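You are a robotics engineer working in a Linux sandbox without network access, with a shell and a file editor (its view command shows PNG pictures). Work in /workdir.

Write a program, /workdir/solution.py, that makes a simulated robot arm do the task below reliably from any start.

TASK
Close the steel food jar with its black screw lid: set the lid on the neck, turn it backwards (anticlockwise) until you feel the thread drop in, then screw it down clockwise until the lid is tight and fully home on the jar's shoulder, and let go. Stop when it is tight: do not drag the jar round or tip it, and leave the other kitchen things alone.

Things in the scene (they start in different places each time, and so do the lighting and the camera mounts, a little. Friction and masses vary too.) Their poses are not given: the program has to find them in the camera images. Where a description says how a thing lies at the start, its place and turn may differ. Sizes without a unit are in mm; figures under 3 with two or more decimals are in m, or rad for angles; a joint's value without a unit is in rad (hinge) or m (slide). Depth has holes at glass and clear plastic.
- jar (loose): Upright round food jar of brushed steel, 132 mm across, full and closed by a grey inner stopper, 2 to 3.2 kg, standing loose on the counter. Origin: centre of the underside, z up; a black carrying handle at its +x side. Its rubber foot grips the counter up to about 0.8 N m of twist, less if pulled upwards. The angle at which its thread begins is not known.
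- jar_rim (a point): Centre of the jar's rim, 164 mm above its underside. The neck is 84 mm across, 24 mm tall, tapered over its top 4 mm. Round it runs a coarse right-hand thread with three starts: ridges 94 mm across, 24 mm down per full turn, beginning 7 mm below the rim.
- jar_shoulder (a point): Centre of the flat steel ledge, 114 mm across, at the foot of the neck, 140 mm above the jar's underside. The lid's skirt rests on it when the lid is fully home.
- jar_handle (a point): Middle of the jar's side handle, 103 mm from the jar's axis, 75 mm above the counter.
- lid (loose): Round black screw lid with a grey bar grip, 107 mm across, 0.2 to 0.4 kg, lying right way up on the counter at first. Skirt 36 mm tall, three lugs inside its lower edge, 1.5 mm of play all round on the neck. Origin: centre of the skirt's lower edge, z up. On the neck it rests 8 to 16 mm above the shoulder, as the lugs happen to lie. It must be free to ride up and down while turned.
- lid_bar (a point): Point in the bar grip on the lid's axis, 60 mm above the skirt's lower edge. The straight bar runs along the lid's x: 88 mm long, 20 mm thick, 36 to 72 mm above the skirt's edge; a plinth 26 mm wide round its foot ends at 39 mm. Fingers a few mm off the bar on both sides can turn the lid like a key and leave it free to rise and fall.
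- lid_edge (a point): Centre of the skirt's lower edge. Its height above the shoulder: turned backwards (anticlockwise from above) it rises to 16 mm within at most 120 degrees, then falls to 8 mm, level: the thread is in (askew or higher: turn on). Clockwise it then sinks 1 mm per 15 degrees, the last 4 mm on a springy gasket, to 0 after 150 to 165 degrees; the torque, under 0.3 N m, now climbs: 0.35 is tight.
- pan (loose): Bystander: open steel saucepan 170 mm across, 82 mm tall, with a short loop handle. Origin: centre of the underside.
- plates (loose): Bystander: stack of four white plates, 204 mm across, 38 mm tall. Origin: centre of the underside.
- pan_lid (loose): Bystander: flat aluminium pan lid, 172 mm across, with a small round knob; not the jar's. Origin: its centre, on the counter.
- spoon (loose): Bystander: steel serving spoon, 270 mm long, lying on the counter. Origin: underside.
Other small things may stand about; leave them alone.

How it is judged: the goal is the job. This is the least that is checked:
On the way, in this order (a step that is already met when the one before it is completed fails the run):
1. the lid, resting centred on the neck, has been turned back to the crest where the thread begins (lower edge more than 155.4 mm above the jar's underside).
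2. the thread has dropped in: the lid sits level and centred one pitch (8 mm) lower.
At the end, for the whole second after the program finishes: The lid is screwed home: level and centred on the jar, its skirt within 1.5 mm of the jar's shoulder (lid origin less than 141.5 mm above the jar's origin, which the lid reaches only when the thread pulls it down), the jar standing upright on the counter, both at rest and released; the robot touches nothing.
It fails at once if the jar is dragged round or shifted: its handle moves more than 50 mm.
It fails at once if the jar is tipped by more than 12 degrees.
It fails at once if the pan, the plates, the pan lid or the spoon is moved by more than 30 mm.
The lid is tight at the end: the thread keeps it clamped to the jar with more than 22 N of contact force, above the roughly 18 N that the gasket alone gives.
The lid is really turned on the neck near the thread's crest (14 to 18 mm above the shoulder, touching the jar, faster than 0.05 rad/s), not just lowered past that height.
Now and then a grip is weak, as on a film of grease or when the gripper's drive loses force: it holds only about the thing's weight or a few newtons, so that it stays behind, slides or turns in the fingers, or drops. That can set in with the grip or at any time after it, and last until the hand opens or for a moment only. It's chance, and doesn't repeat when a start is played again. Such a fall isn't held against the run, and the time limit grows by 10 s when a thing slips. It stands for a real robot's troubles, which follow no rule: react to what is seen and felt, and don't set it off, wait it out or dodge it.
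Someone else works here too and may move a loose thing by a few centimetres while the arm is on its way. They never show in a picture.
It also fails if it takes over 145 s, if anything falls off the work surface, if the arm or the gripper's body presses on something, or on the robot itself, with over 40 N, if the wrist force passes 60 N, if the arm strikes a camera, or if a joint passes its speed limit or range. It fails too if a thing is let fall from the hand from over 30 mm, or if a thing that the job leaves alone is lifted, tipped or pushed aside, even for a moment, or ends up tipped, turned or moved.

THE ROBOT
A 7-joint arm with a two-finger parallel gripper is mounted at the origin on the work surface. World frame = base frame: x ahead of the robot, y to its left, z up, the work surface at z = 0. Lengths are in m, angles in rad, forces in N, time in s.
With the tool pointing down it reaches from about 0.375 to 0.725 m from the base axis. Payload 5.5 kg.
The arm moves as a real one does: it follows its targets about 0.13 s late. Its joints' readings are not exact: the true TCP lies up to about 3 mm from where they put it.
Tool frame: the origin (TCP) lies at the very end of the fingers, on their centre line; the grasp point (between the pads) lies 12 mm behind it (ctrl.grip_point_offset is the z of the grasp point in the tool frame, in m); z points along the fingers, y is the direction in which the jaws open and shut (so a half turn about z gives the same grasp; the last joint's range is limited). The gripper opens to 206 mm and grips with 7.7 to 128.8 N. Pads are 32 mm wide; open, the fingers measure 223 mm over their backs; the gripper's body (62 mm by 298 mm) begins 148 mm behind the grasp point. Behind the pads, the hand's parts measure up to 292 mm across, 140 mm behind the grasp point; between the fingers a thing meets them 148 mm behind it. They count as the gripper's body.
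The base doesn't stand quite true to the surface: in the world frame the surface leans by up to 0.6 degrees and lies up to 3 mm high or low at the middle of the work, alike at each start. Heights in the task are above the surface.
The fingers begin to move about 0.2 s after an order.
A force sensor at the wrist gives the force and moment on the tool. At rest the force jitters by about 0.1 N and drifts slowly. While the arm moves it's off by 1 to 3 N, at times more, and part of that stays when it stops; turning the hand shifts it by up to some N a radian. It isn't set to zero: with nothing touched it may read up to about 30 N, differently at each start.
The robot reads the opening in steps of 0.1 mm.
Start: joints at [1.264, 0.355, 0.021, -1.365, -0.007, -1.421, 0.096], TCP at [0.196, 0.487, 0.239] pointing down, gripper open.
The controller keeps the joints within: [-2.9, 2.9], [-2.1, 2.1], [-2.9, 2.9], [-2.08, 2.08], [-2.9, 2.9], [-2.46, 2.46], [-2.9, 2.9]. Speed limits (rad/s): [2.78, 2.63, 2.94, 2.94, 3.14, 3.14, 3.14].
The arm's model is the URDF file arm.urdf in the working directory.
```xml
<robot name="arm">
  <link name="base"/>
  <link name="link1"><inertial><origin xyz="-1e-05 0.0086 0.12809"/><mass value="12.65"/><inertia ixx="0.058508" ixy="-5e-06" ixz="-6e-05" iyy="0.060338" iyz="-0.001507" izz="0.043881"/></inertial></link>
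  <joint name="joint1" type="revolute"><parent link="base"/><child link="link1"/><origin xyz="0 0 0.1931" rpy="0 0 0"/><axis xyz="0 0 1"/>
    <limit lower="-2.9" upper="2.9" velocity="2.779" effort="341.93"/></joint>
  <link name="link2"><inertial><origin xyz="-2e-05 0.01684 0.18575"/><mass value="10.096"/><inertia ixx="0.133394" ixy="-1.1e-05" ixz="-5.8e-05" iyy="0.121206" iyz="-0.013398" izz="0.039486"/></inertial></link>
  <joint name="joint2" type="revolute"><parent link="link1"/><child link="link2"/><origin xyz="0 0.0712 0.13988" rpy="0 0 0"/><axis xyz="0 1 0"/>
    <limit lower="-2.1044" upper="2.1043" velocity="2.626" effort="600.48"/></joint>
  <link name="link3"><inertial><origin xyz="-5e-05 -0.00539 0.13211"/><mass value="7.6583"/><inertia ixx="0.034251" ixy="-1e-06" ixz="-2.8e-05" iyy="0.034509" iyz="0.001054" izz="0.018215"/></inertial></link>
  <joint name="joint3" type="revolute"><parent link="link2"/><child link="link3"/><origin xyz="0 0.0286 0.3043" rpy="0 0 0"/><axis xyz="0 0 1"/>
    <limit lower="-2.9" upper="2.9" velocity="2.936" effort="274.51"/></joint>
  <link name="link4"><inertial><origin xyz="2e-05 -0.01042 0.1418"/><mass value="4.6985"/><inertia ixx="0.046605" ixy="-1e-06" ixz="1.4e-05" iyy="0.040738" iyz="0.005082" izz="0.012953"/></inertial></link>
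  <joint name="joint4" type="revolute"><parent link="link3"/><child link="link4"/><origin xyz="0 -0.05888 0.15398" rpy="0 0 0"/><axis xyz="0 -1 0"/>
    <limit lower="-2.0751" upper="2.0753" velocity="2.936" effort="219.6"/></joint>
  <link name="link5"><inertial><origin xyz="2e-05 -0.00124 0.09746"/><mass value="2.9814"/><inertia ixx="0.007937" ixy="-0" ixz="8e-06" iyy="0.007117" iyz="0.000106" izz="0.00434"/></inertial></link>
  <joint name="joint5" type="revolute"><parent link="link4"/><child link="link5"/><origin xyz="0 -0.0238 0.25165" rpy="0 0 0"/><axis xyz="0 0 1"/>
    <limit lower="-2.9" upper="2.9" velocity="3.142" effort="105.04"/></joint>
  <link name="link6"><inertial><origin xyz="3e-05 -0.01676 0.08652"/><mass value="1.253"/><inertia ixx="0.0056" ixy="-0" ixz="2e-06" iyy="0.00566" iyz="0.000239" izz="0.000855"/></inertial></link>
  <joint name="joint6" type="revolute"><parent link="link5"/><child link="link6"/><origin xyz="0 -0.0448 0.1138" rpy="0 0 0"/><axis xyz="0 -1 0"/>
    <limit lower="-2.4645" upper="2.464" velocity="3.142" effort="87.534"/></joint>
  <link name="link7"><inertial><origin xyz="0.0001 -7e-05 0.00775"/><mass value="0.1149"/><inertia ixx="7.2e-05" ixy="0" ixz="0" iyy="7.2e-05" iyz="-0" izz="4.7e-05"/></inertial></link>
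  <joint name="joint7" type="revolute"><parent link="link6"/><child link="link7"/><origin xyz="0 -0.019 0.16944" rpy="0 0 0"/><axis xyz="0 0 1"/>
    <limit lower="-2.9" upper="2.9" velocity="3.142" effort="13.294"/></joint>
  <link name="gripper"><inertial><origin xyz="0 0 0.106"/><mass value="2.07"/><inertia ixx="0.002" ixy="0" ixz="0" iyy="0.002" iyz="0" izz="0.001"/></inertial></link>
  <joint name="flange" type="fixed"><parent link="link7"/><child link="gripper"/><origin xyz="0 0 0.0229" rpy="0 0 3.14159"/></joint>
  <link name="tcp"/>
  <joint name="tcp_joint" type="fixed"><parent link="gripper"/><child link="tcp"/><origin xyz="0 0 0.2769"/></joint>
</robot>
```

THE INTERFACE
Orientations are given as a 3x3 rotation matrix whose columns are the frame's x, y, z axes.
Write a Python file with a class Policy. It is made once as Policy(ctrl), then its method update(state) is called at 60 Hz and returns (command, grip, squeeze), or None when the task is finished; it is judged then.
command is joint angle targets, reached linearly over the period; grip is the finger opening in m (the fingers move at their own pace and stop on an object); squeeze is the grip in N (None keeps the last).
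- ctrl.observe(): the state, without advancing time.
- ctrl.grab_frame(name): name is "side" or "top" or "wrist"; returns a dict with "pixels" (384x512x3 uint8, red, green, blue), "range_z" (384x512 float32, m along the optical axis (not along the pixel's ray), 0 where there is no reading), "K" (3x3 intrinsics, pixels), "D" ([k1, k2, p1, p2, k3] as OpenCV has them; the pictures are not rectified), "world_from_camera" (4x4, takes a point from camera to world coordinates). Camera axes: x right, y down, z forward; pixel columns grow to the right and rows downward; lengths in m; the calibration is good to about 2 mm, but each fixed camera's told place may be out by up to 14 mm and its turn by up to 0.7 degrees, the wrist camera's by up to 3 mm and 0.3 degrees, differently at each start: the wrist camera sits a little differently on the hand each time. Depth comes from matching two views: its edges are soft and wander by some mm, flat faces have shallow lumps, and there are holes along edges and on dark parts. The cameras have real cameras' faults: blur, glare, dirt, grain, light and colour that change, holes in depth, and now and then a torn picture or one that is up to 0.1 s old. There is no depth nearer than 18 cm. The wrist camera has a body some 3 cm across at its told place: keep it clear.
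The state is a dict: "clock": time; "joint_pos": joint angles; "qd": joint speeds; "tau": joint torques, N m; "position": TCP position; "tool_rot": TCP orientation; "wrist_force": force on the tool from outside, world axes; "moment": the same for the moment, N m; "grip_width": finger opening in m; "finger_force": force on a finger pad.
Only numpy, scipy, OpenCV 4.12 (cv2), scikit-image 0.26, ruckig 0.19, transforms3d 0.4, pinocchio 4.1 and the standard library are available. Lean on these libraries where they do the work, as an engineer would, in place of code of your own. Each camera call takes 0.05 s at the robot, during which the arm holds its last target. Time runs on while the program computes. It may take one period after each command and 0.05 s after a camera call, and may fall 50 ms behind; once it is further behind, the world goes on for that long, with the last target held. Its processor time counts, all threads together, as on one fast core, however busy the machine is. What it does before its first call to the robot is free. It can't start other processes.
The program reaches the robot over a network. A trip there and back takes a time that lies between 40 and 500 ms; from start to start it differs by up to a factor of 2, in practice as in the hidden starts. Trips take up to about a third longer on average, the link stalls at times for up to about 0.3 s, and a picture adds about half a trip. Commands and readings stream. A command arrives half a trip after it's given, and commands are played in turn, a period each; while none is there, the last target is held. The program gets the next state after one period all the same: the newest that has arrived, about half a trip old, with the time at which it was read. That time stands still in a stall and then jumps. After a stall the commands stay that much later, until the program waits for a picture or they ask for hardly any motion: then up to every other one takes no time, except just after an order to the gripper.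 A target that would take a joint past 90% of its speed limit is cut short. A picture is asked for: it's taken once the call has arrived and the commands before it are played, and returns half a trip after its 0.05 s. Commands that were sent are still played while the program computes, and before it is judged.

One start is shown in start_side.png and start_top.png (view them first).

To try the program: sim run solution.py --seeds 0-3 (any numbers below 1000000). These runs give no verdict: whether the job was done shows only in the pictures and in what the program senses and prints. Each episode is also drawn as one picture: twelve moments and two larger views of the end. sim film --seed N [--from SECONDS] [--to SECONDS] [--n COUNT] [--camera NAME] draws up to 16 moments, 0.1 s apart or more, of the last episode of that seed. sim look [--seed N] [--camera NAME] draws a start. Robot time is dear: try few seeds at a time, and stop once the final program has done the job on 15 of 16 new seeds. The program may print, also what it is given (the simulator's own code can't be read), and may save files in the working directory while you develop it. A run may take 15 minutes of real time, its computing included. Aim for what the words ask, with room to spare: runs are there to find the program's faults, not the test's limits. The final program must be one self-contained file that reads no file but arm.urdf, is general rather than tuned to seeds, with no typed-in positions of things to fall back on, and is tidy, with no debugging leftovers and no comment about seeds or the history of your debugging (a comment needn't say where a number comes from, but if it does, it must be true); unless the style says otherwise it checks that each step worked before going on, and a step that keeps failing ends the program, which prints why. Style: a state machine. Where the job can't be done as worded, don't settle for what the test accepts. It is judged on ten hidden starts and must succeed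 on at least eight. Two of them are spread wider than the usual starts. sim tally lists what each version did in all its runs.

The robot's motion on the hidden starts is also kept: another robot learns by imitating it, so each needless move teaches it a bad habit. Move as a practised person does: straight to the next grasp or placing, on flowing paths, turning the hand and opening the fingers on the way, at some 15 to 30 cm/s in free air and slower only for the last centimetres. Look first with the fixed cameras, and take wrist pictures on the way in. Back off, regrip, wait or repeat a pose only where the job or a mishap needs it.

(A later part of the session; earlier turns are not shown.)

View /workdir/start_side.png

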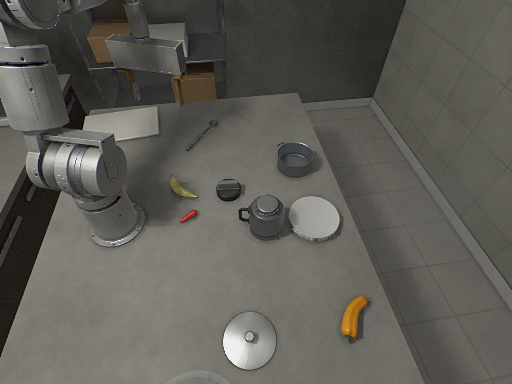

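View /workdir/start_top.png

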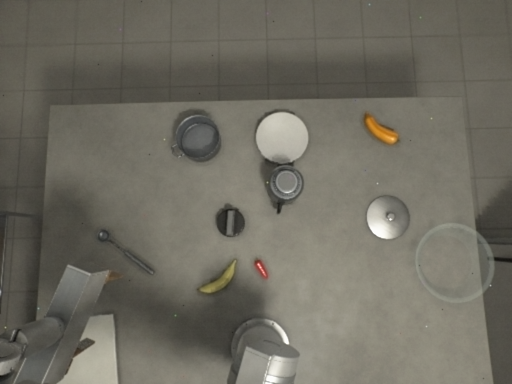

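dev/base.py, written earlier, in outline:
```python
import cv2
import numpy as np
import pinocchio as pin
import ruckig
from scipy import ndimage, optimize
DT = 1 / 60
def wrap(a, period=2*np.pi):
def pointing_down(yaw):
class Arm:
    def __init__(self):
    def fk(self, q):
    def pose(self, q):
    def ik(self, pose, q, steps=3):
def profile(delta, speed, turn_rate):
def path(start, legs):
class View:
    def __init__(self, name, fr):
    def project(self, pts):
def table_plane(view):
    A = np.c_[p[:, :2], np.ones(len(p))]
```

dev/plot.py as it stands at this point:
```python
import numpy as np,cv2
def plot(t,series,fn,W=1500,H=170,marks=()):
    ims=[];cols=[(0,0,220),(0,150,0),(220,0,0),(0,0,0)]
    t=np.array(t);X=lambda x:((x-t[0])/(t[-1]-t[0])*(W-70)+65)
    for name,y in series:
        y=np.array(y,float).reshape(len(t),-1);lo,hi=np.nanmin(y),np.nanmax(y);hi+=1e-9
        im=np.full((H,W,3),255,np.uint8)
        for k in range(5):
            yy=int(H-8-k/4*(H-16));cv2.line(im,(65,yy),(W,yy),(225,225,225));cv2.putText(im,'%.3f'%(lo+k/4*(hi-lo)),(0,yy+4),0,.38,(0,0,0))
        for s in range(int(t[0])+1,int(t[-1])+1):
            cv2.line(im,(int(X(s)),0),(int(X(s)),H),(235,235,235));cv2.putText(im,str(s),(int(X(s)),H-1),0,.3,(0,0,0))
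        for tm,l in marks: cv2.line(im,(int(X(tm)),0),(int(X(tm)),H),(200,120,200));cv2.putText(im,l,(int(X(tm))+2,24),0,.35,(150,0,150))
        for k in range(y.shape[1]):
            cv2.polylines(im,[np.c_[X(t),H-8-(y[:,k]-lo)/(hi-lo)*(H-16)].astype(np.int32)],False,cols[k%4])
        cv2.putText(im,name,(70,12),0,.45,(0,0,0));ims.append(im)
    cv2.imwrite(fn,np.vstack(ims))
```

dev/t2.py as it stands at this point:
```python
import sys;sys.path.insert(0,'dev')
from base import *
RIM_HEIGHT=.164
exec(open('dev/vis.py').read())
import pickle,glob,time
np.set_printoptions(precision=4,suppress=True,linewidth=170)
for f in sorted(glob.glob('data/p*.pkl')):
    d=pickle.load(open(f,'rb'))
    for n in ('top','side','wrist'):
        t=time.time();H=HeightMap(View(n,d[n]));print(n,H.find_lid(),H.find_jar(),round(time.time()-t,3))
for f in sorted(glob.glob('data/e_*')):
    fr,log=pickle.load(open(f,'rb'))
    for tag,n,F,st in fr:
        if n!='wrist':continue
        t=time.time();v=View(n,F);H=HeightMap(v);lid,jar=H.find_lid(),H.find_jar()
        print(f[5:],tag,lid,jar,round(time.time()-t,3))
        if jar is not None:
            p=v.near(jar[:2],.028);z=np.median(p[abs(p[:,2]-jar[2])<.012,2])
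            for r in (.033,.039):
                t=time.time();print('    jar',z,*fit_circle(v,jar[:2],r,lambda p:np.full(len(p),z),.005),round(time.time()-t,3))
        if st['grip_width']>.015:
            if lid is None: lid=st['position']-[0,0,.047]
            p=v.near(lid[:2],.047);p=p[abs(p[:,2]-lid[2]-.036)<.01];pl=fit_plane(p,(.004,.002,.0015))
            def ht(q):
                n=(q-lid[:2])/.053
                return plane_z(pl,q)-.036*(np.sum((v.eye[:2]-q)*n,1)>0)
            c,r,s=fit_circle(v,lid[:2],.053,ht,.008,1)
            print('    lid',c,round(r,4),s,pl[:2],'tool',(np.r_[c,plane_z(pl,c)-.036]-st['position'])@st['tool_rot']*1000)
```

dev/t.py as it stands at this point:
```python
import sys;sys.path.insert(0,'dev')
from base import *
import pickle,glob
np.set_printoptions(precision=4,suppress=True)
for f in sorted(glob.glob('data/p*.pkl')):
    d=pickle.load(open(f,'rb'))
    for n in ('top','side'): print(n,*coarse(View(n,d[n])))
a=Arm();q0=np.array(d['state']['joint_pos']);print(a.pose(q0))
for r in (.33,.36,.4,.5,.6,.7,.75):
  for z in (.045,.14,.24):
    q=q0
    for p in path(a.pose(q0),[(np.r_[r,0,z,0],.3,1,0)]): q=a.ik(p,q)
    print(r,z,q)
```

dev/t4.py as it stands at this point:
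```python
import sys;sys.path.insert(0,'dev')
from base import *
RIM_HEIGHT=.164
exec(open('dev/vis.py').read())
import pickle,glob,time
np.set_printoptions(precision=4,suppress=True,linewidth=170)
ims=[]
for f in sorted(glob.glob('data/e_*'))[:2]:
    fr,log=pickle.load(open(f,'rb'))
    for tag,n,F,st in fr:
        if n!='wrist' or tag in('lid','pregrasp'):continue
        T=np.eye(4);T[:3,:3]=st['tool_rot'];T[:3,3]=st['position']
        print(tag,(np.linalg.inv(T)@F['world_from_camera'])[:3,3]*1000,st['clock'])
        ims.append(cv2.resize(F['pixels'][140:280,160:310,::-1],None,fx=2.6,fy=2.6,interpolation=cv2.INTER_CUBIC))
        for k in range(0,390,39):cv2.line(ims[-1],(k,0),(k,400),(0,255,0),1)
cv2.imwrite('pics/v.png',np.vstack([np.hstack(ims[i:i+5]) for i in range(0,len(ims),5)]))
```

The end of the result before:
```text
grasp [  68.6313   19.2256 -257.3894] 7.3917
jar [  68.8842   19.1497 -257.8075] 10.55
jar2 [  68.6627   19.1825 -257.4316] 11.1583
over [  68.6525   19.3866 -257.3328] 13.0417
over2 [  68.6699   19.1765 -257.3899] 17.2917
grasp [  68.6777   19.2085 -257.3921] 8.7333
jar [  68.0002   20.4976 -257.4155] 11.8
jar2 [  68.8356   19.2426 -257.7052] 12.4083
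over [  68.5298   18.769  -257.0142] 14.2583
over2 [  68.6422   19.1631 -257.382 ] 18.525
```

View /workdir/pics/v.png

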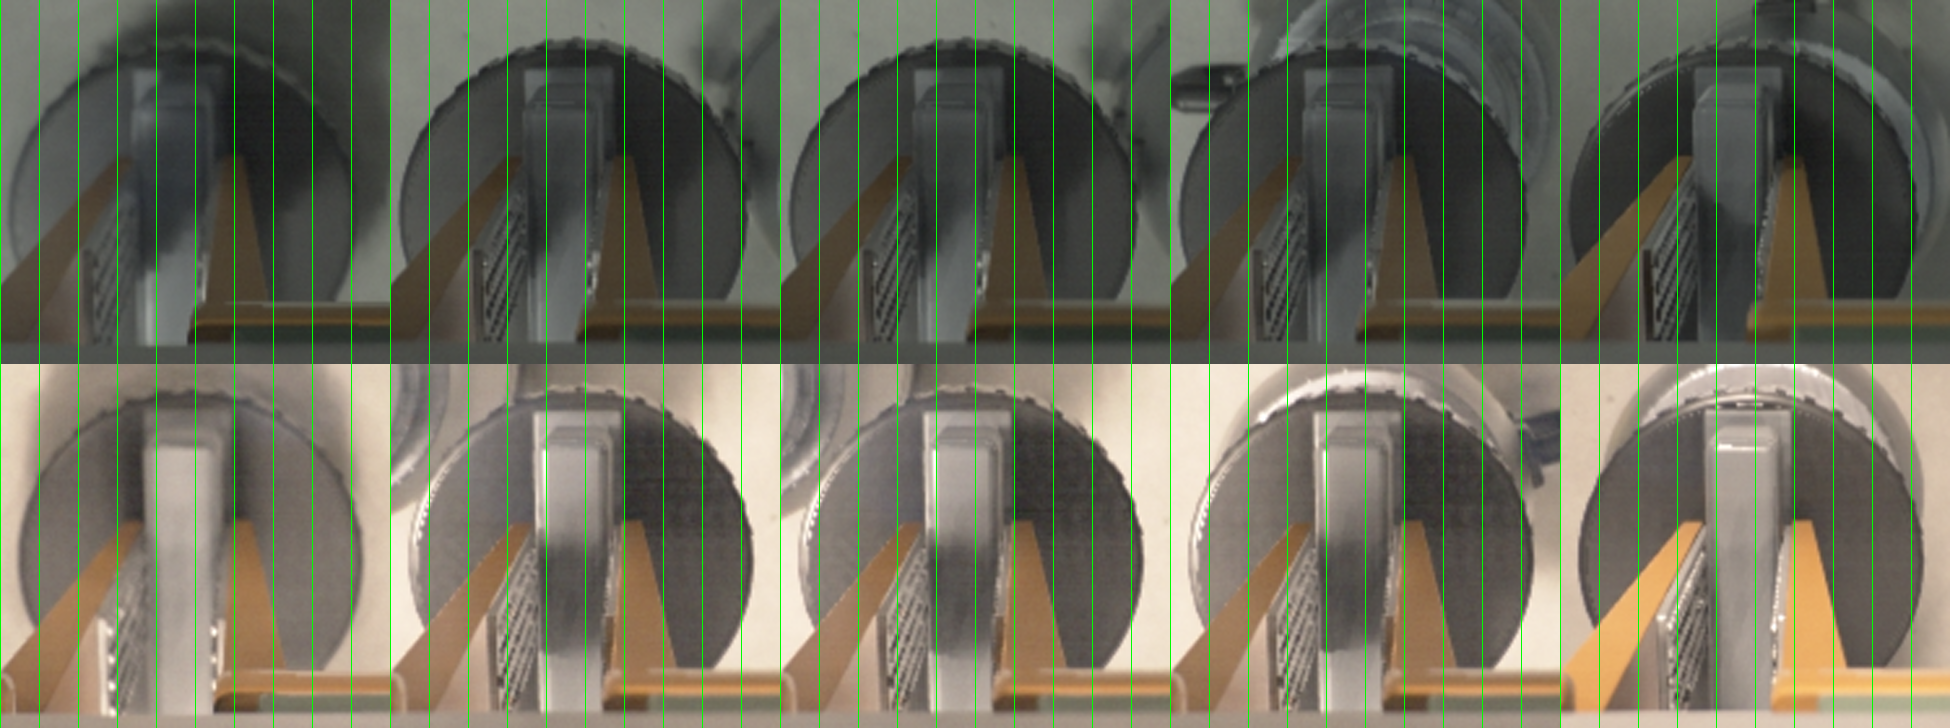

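```bash
cd /workdir; cat >> dev/vis.py <<'E'


def fit_disc(view, xy, radius, plane, margin):
    """Centre of a flat disc by depth: it must cover the points on `plane` and no line of sight to lower ones."""
    rise = view.points[:, 2] - plane_z(plane, view.points[:, :2])
    eye_rise = view.eye[2] - plane_z(plane, view.eye[:2])
    view_points, rise = view.points[rise < margin], rise[rise < margin]
    pierced = view.eye[:2] + (view_points[:, :2] - view.eye[:2]) * (eye_rise / (eye_rise - rise))[:, None]
    for band in (0.02, 0.005):
        close = np.abs(np.hypot(*(pierced - xy).T) - radius) < band
        marks, side = pierced[close], np.where(rise[close] > -margin, 1, -1)
        if len(marks) < 50:
            break
        xy = optimize.least_squares(lambda c: np.maximum(side * (np.hypot(*(marks - c).T) - radius) + 0.001, 0),
                                    xy, loss="soft_l1", f_scale=0.001, x_scale=0.001, xtol=1e-4).x
    return xy
E
cat > dev/t2.py <<'E'
import sys;sys.path.insert(0,'dev')
from base import *
RIM_HEIGHT=.164
exec(open('dev/vis.py').read())
import pickle,glob,time
np.set_printoptions(precision=1,suppress=True,linewidth=170)
for f in sorted(glob.glob('data/e_*')):
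    fr,log=pickle.load(open(f,'rb'))
    for tag,n,F,st in fr:
        if n!='wrist':continue
        t=time.time();v=View(n,F);H=HeightMap(v);lid,jar=H.find_lid(),H.find_jar()
        if jar is not None:
            p=v.near(jar[:2],.028);z=np.median(p[abs(p[:,2]-jar[2])<.012,2])
            c=fit_disc(v,jar[:2],.040,np.array([0,0,z]),.003)
            c2,r,s=fit_circle(v,c,.031,lambda p:np.full(len(p),z),.003)
            print(f[5:],tag,'    jar',jar[:2]*1e3,c*1e3,c2*1e3,round(r,4),round(s,2))
        if st['grip_width']>.015 and not('546' in f and tag!='lid'):
            if lid is None: lid=st['position']-[0,0,.047]
            p=v.near(lid[:2],.047);p=p[abs(p[:,2]-lid[2]-.036)<.01];pl=fit_plane(p,(.004,.002,.0015))
            t=time.time();c0=fit_disc(v,lid[:2],.0525,pl,.008);t=time.time()-t
            def ht(q):
                n=(q-c0)/.053
                return plane_z(pl,q)-.036*(np.sum((v.eye[:2]-q)*n,1)>0)
            c,r,s=fit_circle(v,c0,.0527,ht,.002,1)
            tl=lambda c:(np.r_[c,plane_z(pl,c)-.036]-v.eye)@st['tool_rot']*1000+[68.65,19.2,-257.4]
            print(f[5:],tag,'    lid',tl(c0),tl(c),round(r,4),round(s,2),pl[:2]*57.3,round(t,3))
E
python dev/t2.py
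```

```text
e_481_583.pkl lid     lid [  5.3  13.7 139.7] [  4.9  14.  139.7] 0.0532 0.71 [0.4 0.3] 0.015
e_481_583.pkl pregrasp     lid [-7.6  0.9 46.3] [-10.1   1.2  46.3] 0.0522 0.37 [0.5 0.2] 0.013
e_481_583.pkl grasp     lid [-7.3 -0.9 46.2] [-9.8 -1.4 46.3] 0.0528 0.43 [0.9 0.4] 0.015
e_481_583.pkl jar     jar [ 490. -145.] [ 492.2 -142.1] [ 490.9 -143.5] 0.0311 0.96
e_481_583.pkl jar     lid [-7.3 -1.  46.2] [-8.4 -0.8 46.2] 0.0529 0.51 [0.4 0. ] 0.015
e_481_583.pkl jar2     jar [ 490. -145.] [ 492.3 -142.5] [ 490.9 -143.6] 0.0311 0.99
e_481_583.pkl jar2     lid [-7.3 -0.8 46. ] [-8.5 -0.8 46. ] 0.0528 0.51 [0.2 0.2] 0.016
e_481_583.pkl over     jar [ 502.5 -152.5] [ 491.8 -143.7] [ 490.9 -142.6] 0.0312 0.47
e_481_583.pkl over     lid [-7.1 -1.3 46.1] [-9.  -1.  46.1] 0.0528 0.44 [0.2 0.1] 0.016
e_481_583.pkl over2     lid [-7.  -1.2 46.1] [-8.1 -0.9 46.2] 0.0529 0.51 [-0.   0.3] 0.015
e_502_484.pkl lid     lid [  3.9  -0.3 136.5] [  3.6   0.1 136.5] 0.0526 0.62 [0.8 0.1] 0.012
e_502_484.pkl pregrasp     lid [-1.5 -0.6 47.2] [-2.4  0.1 47.2] 0.0522 0.41 [ 0.9 -0. ] 0.015
e_502_484.pkl grasp     lid [-1.8  1.2 47.3] [-3.   1.5 47.3] 0.0523 0.52 [ 0.9 -0.2] 0.016
e_502_484.pkl jar     jar [498.9 122.5] [500.1 120.3] [499.  120.7] 0.0303 0.93
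e_502_484.pkl jar     lid [-1.8  0.6 47.3] [-3.3  1.2 47.3] 0.0523 0.48 [0.1 0.4] 0.014
e_502_484.pkl jar2     jar [500.  122.5] [500.1 120.1] [499.3 120.7] 0.0302 1.0
e_502_484.pkl jar2     lid [-1.3  0.9 47.4] [-3.1  1.5 47.4] 0.0523 0.38 [0.2 0.7] 0.013
e_502_484.pkl over     lid [-1.6  0.9 47.2] [-3.   1.3 47.3] 0.0526 0.51 [0.  0.6] 0.013
e_502_484.pkl over2     lid [-1.5  0.7 47.3] [-2.8  1.6 47.3] 0.0524 0.42 [-0.7  0. ] 0.013
e_546_427.pkl lid     lid [  8.7  13.3 139.1] [  9.   13.6 139.1] 0.0529 0.76 [ 0.6 -0.1] 0.015
e_546_427.pkl jar     jar [550.  222.5] [551.3 221.7] [550.3 222.2] 0.0309 0.98
e_546_427.pkl jar2     jar [550.  222.5] [551.2 221.8] [550.4 222.2] 0.031 0.98
e_546_427.pkl over     jar [550.8 223.1] [551.4 223.2] [550.5 222.9] 0.0315 0.6
e_546_427.pkl over2     jar [553.1 225.8] [553.2 226.2] [552.9 225.6] 0.0309 0.48
```

```bash
cd /workdir; cat > dev/t5.py <<'E'
import sys;sys.path.insert(0,'dev')
from base import *
RIM_HEIGHT=.164
exec(open('dev/vis.py').read())
import pickle,glob,time
np.set_printoptions(precision=1,suppress=True,linewidth=170)
L=[]
for f in sorted(glob.glob('data/p*.pkl')):
    d=pickle.load(open(f,'rb'));L.append((f,d['wrist'],d['state']))
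for f in sorted(glob.glob('data/e_*')):
    fr,log=pickle.load(open(f,'rb'))
    L+=[(f+tag,F,st) for tag,n,F,st in fr if n=='wrist' and tag in('lid','jar2','over2')]
ims=[]
for f,F,st in L:
    v=View('wrist',F);rgb=F['pixels'].astype(np.float32);R=st['tool_rot'];tcp=v.eye-R@[.06865,.0192,-.2574]
    w=st['grip_width']/2;out=[];row=[]
    for sg in(-1,1):
        xs=np.arange(.026,.006,-.0001);ys=sg*w+np.arange(-.012,.012,.0001)
        X,Y=np.meshgrid(xs,ys,indexing='ij');P=np.dstack([X,Y,0*X])@R.T+tcp
        ch=[]
        for k in (2,1,0): v.grey=rgb[...,k];ch.append(v.brightness(P))
        im=np.dstack(ch);im=(im/im.max()*255).astype(np.uint8);im[100,::4]=255;im[::4,120]=255;row.append(im)
    ims.append(np.hstack(row));cv2.putText(ims[-1],f[5:],(0,12),0,.45,(0,255,0))
while len(ims)%3: ims.append(ims[0]*0)
cv2.imwrite('pics/v.png',np.vstack([np.hstack(ims[i:i+3]) for i in range(0,len(ims),3)]))
E
python dev/t5.py
```

View /workdir/pics/v.png

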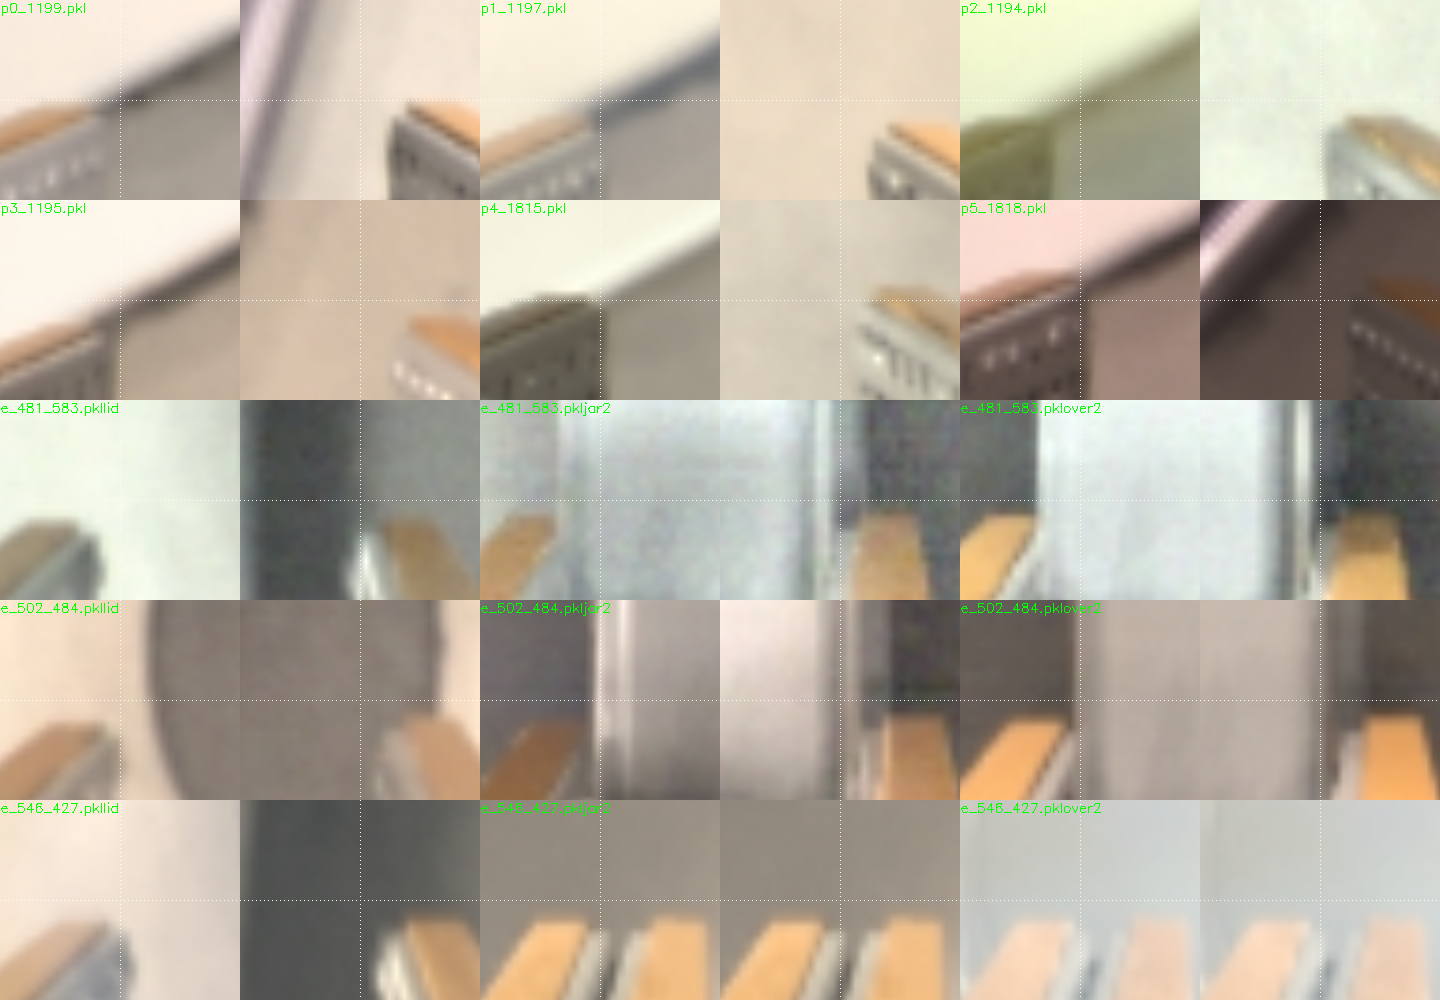

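```bash
cd /workdir; cat > dev/e2.py <<'E'
RIM_HEIGHT=.164
import pickle,os
def lid_fit(v,guess):
    p=v.near(guess[:2],.047);p=p[abs(p[:,2]-guess[2]-.036)<.012];pl=fit_plane(p,(.004,.002,.0015))
    c0=fit_disc(v,guess[:2],.0525,pl,.008)
    c,r,s=fit_circle(v,c0,.0527,lambda q:plane_z(pl,q)-.036*(np.sum((v.eye[:2]-q)*(q-c0),1)>0),.0025,1)
    return np.r_[c,plane_z(pl,c)-.036],pl,s
class Policy:
    def __init__(s, ctrl):
        s.c=ctrl; s.arm=Arm(); s.g=None; s.log=[]; s.fr=[]; s.grip=.2; s.sq=25; s.tag=''
        np.set_printoptions(precision=4,suppress=True)
    def update(s, st):
        s.st=st
        if s.g is None:
            s.q=np.array(st['joint_pos']); s.pose=s.arm.pose(s.q); s.g=s.run()
        try: next(s.g)
        except StopIteration:
            pickle.dump((s.fr,s.log),open('data/f_%s.pkl'%s.name,'wb')); return None
        s.log.append((s.tag,st,s.pose.copy(),s.q.copy(),s.grip))
        return s.q,s.grip,s.sq
    def pic(s,n,tag):
        fr=s.c.grab_frame(n); s.fr.append((tag,n,fr,s.c.observe())); s.rgb=fr['pixels']; return View(n,fr)
    def go(s,*legs,until=None):
        for p in path(s.pose,legs):
            s.pose=p; s.q=s.arm.ik(p,s.q); yield
            if until and until(): return
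    def wait(s,t):
        for _ in range(int(t/DT)): yield
    def run(s):
        H=HeightMap(s.pic('top','start'));jar,lid=H.find_jar(),H.find_lid(); print(jar,lid)
        s.name='%03d_%03d'%(jar[0]*1000,lid[0]*1000); print(s.name)
        az=np.arctan2(lid[1],lid[0]); yaw=az+wrap(lid[3]-az,np.pi)
        s.grip=.05; s.tag='approach'
        yield from s.go((np.r_[lid[:2],.22,yaw],.28,1.5,0),(np.r_[lid[:2],.15,yaw],.2,1.5,.7)); yield from s.wait(.3)
        v=s.pic('wrist','lid');l2=HeightMap(v).find_lid();lid,_,sup=lid_fit(v,l2); print(l2,lid,sup)
        yaw=yaw+wrap(l2[3]-yaw,np.pi)
        yield from s.go((np.r_[lid[:2],lid[2]+.050,yaw],.15,1.5,0))
        s.grip=0; s.tag='close'; yield from s.wait(1.0)
        az=np.arctan2(jar[1],jar[0])+.25
        d=jar[:2]-lid[:2]; a=az+np.clip(wrap(np.arctan2(d[1],d[0])-az),-1.35,1.35); d=np.array([np.cos(a),np.sin(a)])
        s.tag='carry'
        yield from s.go((np.r_[lid[:2],.235,yaw],.28,1.5,0),(np.r_[jar[:2]-.13*d,.235,az],.28,1.5,.6)); yield from s.wait(.3)
        v=s.pic('wrist','jar');R=pointing_down(az);tcp=v.eye-R@[.06865,.0192,-.2574]
        jar=HeightMap(v).find_jar();p=v.near(jar[:2],.028);z=np.median(p[abs(p[:,2]-jar[2])<.012,2])
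        c=fit_disc(v,jar[:2],.040,np.array([0,0,z]),.003);c2,r,sp=fit_circle(v,c,.031,lambda p:np.full(len(p),z),.003)
        jar=np.r_[c2,z];lid,pl,sup=lid_fit(v,tcp-[0,0,.05]);l=R.T@(lid-tcp);print('jar',jar,c,sp,'lid',l,pl,sup)
        g=v.grey;rgb=s.rgb.astype(np.float32);v.grey=(rgb[...,0]-rgb[...,2])/(rgb.sum(2)+30)
        xs=np.arange(.022,.010,-.0002);ys=np.r_[.014:.0171:.001];ys=np.r_[-ys,ys]+l[1];X,Y=np.meshgrid(xs,ys,indexing='ij')
        pr=v.brightness(np.dstack([X,Y,0*X])@R.T+tcp).mean(1);ex=xs[ndimage.gaussian_filter1d(pr,2,order=1).argmax()]-.016
        e=np.array([ex,l[1],0]);print('e',e)
        sh=z-.024;over=tcp[:2]+jar[:2]-lid[:2];hang=tcp[2]-lid[2];axis=jar[:2]-(R@e)[:2]
        s.tag='over';s.sq=10
        yield from s.go((np.r_[over,.235,az],.25,1.5,0),(np.r_[over,sh+.027+hang,az],.1,1.5,.25)); yield from s.wait(.4)
        s.tag='touch';f0=s.st['wrist_force'].copy()
        yield from s.go((np.r_[over,sh+.005+hang,az],.008,1.5,0),until=lambda:s.st['wrist_force'][2]-f0[2]>4)
        print('touch',s.st['position'][2]-sh-hang,s.pose[2]-sh-hang)
        s.tag='loose';s.grip=.026;s.sq=14;yield from s.wait(.5)
        yield from s.go((np.r_[axis,sh+.061,az],.05,1.5,0));yield from s.wait(.3)
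        def look(tag):
            v=s.pic('wrist',tag);lid,pl,sup=lid_fit(v,np.r_[axis,sh+.008]);R=pointing_down(s.pose[3])
            print(tag,'h %.1f'%(1000*(lid[2]-sh)),'off',(R.T@(lid-s.pose[:3])-e)[:2]*1000,'tilt',pl[:2]*57.3,sup,'q7',s.q[6]);return lid[2]-sh
        h=look('set')
        s.tag='back';b=min(np.radians(15*(16-h*1000)+45),2.8+s.q[6])
        yield from s.go((s.pose+[0,0,0,b],.05,.8,0));yield from s.wait(.6)
        h=look('back')
        s.tag='screw';m0=s.st['moment'][2]
        yield from s.go((s.pose+[0,0,-.008,-np.radians(110+15*(h*1000-8))],.05,.8,0))
        s.tag='tight'
        yield from s.go((s.pose+[0,0,0,-min(1.8,2.85-s.q[6])],.05,.2,0),until=lambda:s.st['moment'][2]-m0>.55 or s.st['grip_width']>.03)
        s.tag='hold';yield from s.wait(1);look('tight')
        s.grip=.05;yield from s.wait(1);look('open')
E
cat dev/base.py dev/vis.py dev/e2.py > dev/x2.py; sim run dev/x2.py --seeds 0-2
```

```text
seed 0: ran (27.87 s, 0.35 s of it while the program computed)
  peaks (forces smoothed over 0.04 s; joint_speed as a share of its limit): {'wrist_N': 38.46, 'joint_speed': 0.36}
  printed:
    [0.5033 0.1233 0.1681] [ 0.4875 -0.2311  0.0045  1.9302]
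    503_487
    [ 0.4869 -0.2281  0.0044  1.8558] [ 0.4851 -0.229   0.0042] 0.5111111111111111
    jar [0.4992 0.1206 0.1692] [0.5004 0.1197] 1.0 lid [0.0002 0.0017 0.0498] [-0.0044  0.0087  0.2234] 0.5222222222222223
    e [-0.0022  0.0017  0.    ]
    touch 0.012899005738817498 0.00883619047619047
    set h 12.5 off [-1.1346 -0.643 ] tilt [0.6731 0.5814] 0.34444444444444444 q7 -0.15151325038354835
    back h 9.3 off [-1.4022  0.2746] tilt [-0.0239  0.775 ] 0.45555555555555555 q7 -1.84231781477764
    tight h 3.2 off [-0.1852 -0.2111] tilt [0.541  0.4574] 0.45555555555555555 q7 0.4186826326680472
    open h 3.3 off [0.9039 0.0749] tilt [0.6105 0.4991] 0.5 q7 0.4186826326680472
seed 1: ran (30.52 s, 0.23 s of it while the program computed)
  peaks (forces smoothed over 0.04 s; joint_speed as a share of its limit): {'wrist_N': 32.82, 'joint_speed': 0.27}
  printed:
    [ 0.4825 -0.1275  0.1503] [ 0.5875  0.2875 -0.0097 -2.7332]
    482_587
    [ 0.5938  0.2694  0.0007 -2.6998] [0.5935 0.2693 0.0006] 0.6555555555555556
    jar [ 0.4911 -0.1433  0.1649] [ 0.4916 -0.1418] 0.9777777777777777 lid [ 0.0006 -0.0007  0.0492] [0.0123 0.0004 0.2169] 0.6111111111111112
    e [-0.001  -0.0007  0.    ]
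    touch 0.018634379040423144 0.014302857142857145
    set h 11.8 off [-1.2089 -0.019 ] tilt [0.8849 0.0602] 0.4666666666666667 q7 -0.17848130734334633
    back h 10.0 off [-1.0017 -0.0106] tilt [0.4862 0.1828] 0.45555555555555555 q7 -2.0729855156583654
    tight h 1.4 off [-2.2589 -0.2305] tilt [ 0.8481 -0.0458] 0.5555555555555556 q7 1.187957991674069
    open h 1.4 off [-0.9852 -0.0262] tilt [1.0341 0.0573] 0.45555555555555555 q7 1.187957991674069
seed 2: ran (26.73 s, 0.34 s of it while the program computed)
  peaks (forces smoothed over 0.04 s; joint_speed as a share of its limit): {'wrist_N': 32.94, 'joint_speed': 0.28}; upsets: ['lid was moved 19 mm at 3.1 s']
  printed:
    [0.5475 0.215  0.1685] [ 0.4281 -0.0731  0.0031 -3.1338]
    547_428
    [ 0.435  -0.085   0.0014  3.054 ] [ 0.4361 -0.0862  0.0013] 0.7444444444444445
    jar [0.5405 0.2065 0.1668] [0.5411 0.2062] 1.0 lid [-0.0006  0.0023  0.0502] [0.0144 0.0047 0.2132] 0.45555555555555555
    e [-0.0016  0.0023  0.    ]
    touch 0.01088811731392847 0.006969523809523787
    set h 10.9 off [-0.867  -0.1779] tilt [0.8424 0.2963] 0.5111111111111111 q7 -0.16645135442174708
    back h 9.6 off [-1.6964  0.3993] tilt [-0.024   0.5093] 0.4777777777777778 q7 -2.2988440700981574
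    tight h 0.1 off [1.3939 0.4378] tilt [0.865 0.186] 0.4888888888888889 q7 0.03459125275272492
    open h 1.6 off [1.1421 0.1387] tilt [0.6413 0.338 ] 0.4444444444444444 q7 0.03459125275272492
seed 0 drawn, picture: /workdir/pics/film_12_0.png
seed 1 drawn, picture: /workdir/pics/film_12_1.png
seed 2 drawn, picture: /workdir/pics/film_12_2.png
3 run
```

```bash
cd /workdir; cat > dev/pl.py <<'E'
import sys;sys.path.insert(0,'dev')
from plot import plot
import pickle,numpy as np
fr,log=pickle.load(open(sys.argv[1],'rb'))[:2]
tags=[l[0] for l in log];a=tags.index(sys.argv[3]);b=len(tags)-tags[::-1].index(sys.argv[4]) if len(sys.argv)>4 else len(tags)
log=log[a:b];t=[l[1]['clock'] for l in log];g=lambda k:np.array([l[1][k] for l in log])
marks=[(t[i],log[i][0]) for i in range(len(log)) if i==0 or log[i][0]!=log[i-1][0]]
F=g('wrist_force')-g('wrist_force')[0];Ft=np.einsum('nij,ni->nj',g('tool_rot'),F);Ft[:,2]*=-1
plot(t,[('F tool xy (r,g), up (b)',Ft),('Mxy',(g('moment')-g('moment')[0])[:,:2]),('Mz',g('moment')[:,2]-g('moment')[0,2]),('ff',g('finger_force')),('w',g('grip_width')),('q7',np.c_[g('joint_pos')[:,6],[l[3][6] for l in log]]),('z',np.c_[g('position')[:,2],[l[2][2] for l in log]])],sys.argv[2],marks=marks,W=1700,H=150)
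E
python dev/pl.py data/f_503_487.pkl pics/a.png touch; python dev/pl.py data/f_482_587.pkl pics/b.png touch;python dev/pl.py data/f_547_428.pkl pics/c.png touch
```

View /workdir/pics/a.png

View /workdir/pics/b.png

View /workdir/pics/c.png

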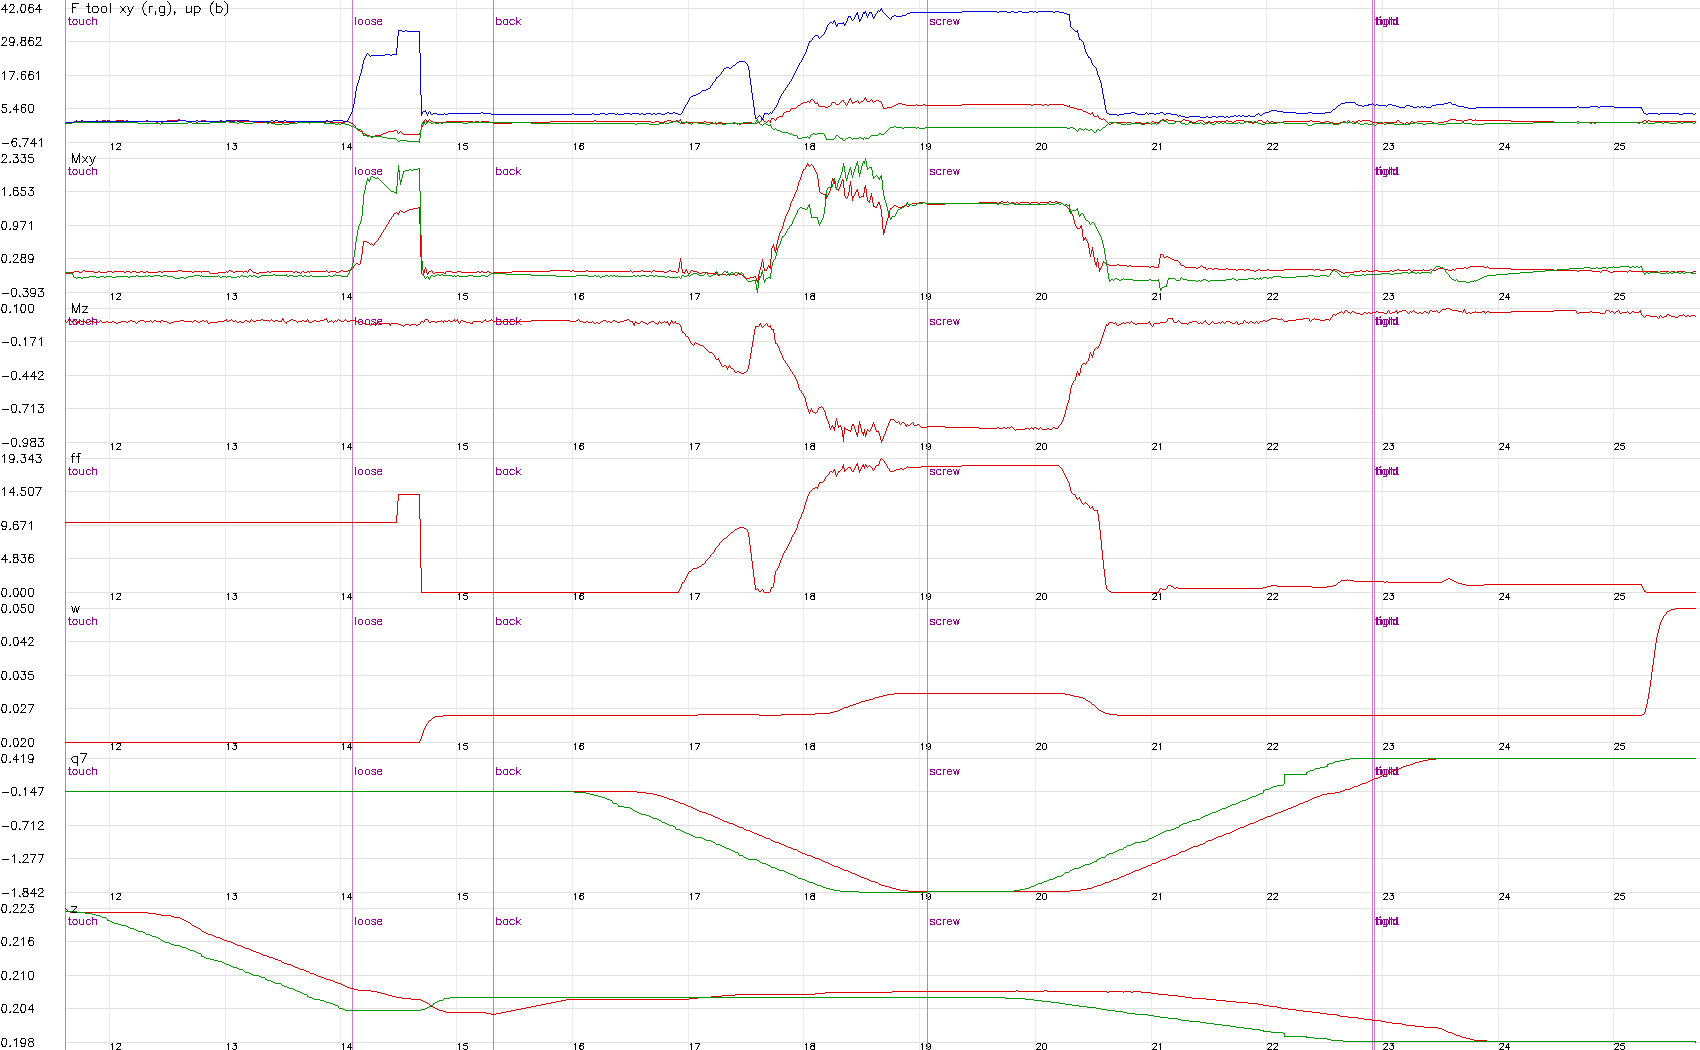

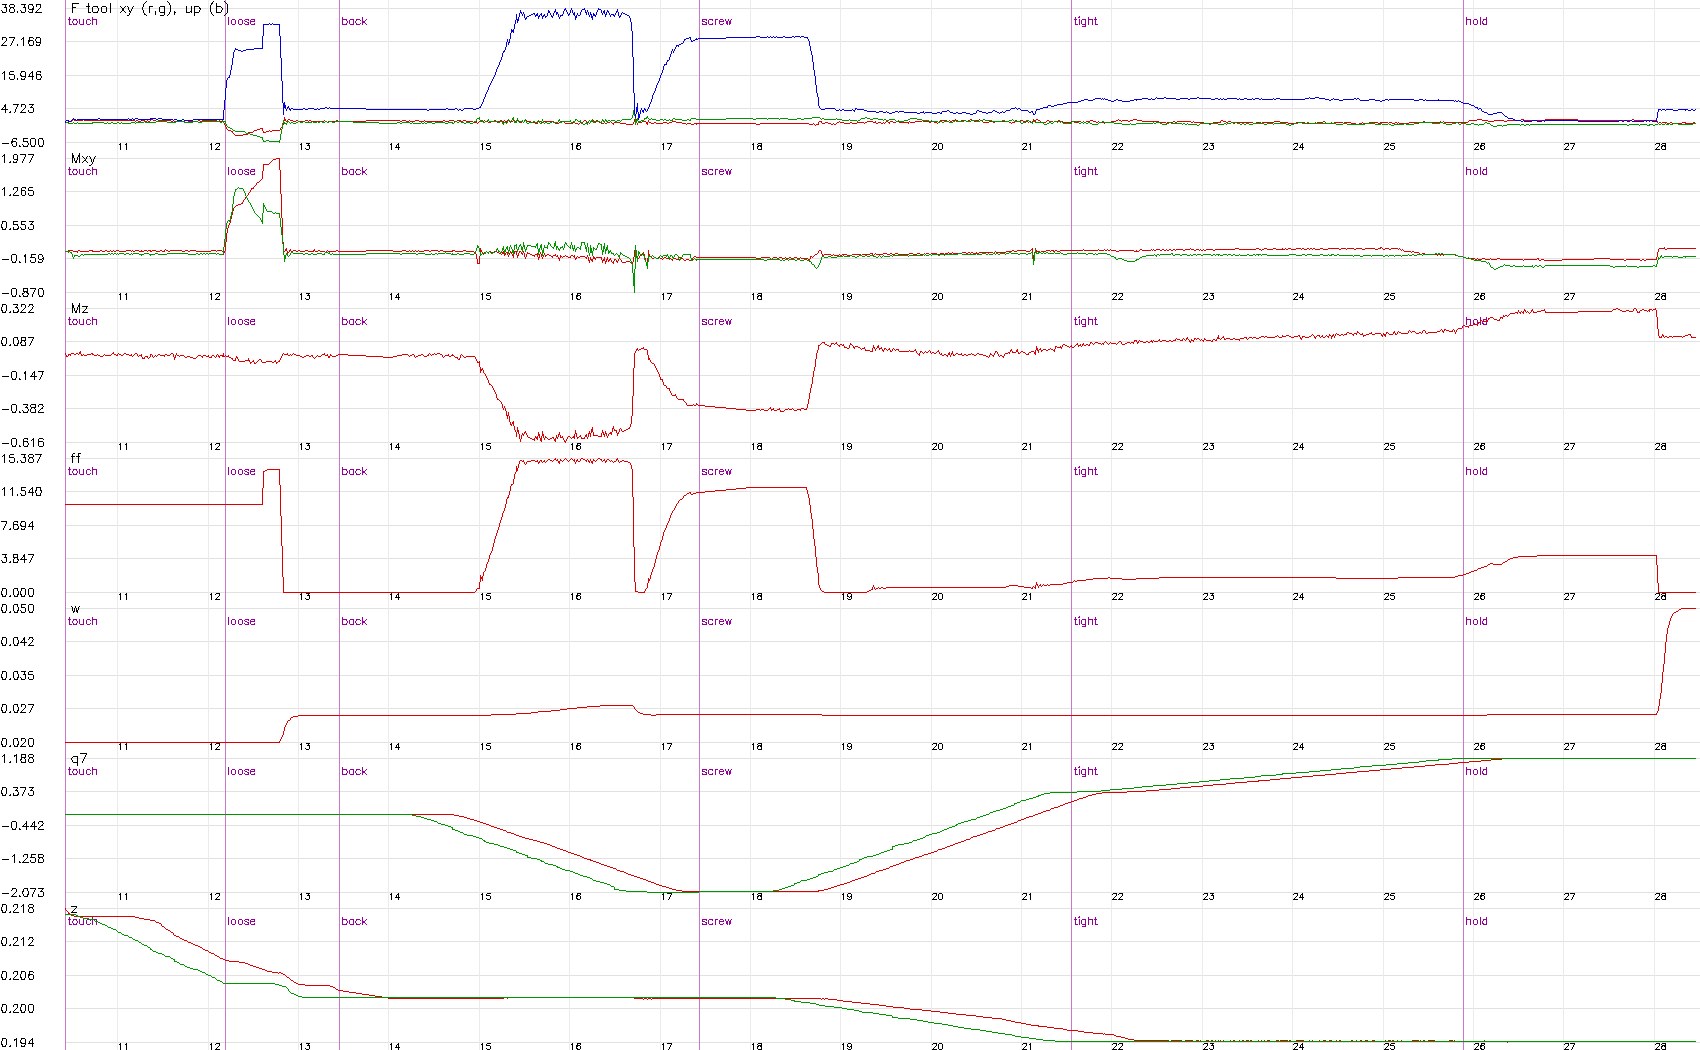

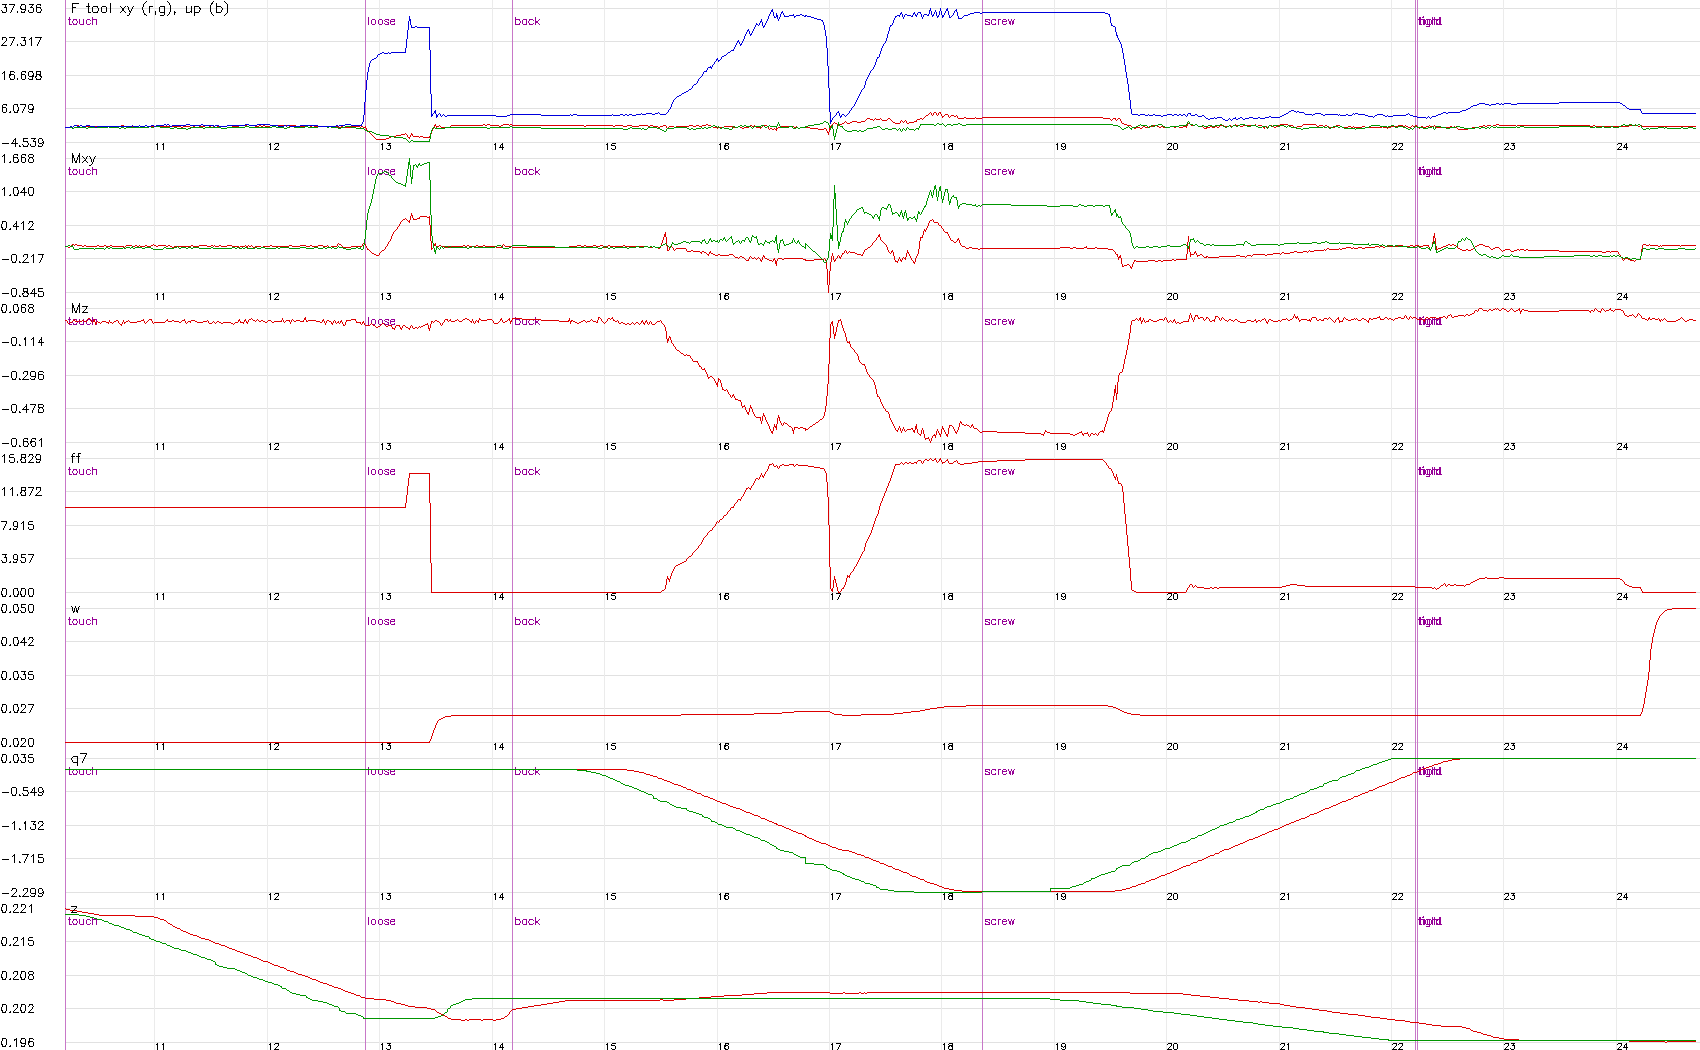

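```bash
cd /workdir; python - <<'E'
import pickle,numpy as np
for f,T in(('data/e_546_427.pkl',2.7),('data/f_547_428.pkl',3.1)):
    fr,log=pickle.load(open(f,'rb'))
    for dt in(-.3,-.05,.05):
        l=min(log,key=lambda l:abs(l[1]['clock']-T-dt));d=l[1]['position']-[.433,-.068,0];print(l[1]['clock'],d,np.linalg.norm(d))
E
```

```text
2.4083 [-0.08770432  0.19158455  0.17602804] 0.27455884122012725
2.65 [-0.06402772  0.12980346  0.16515544] 0.2196014748230093
2.7583 [-0.05493776  0.10204318  0.15911797] 0.19684891522040884
2.8167 [-0.05712303  0.10873618  0.22390661] 0.2553835642841683
3.0583 [-0.02873669  0.04790783  0.20774455] 0.2151249754667785
3.1417 [-0.01893411  0.02792971  0.19516146] 0.1980569766886457
```

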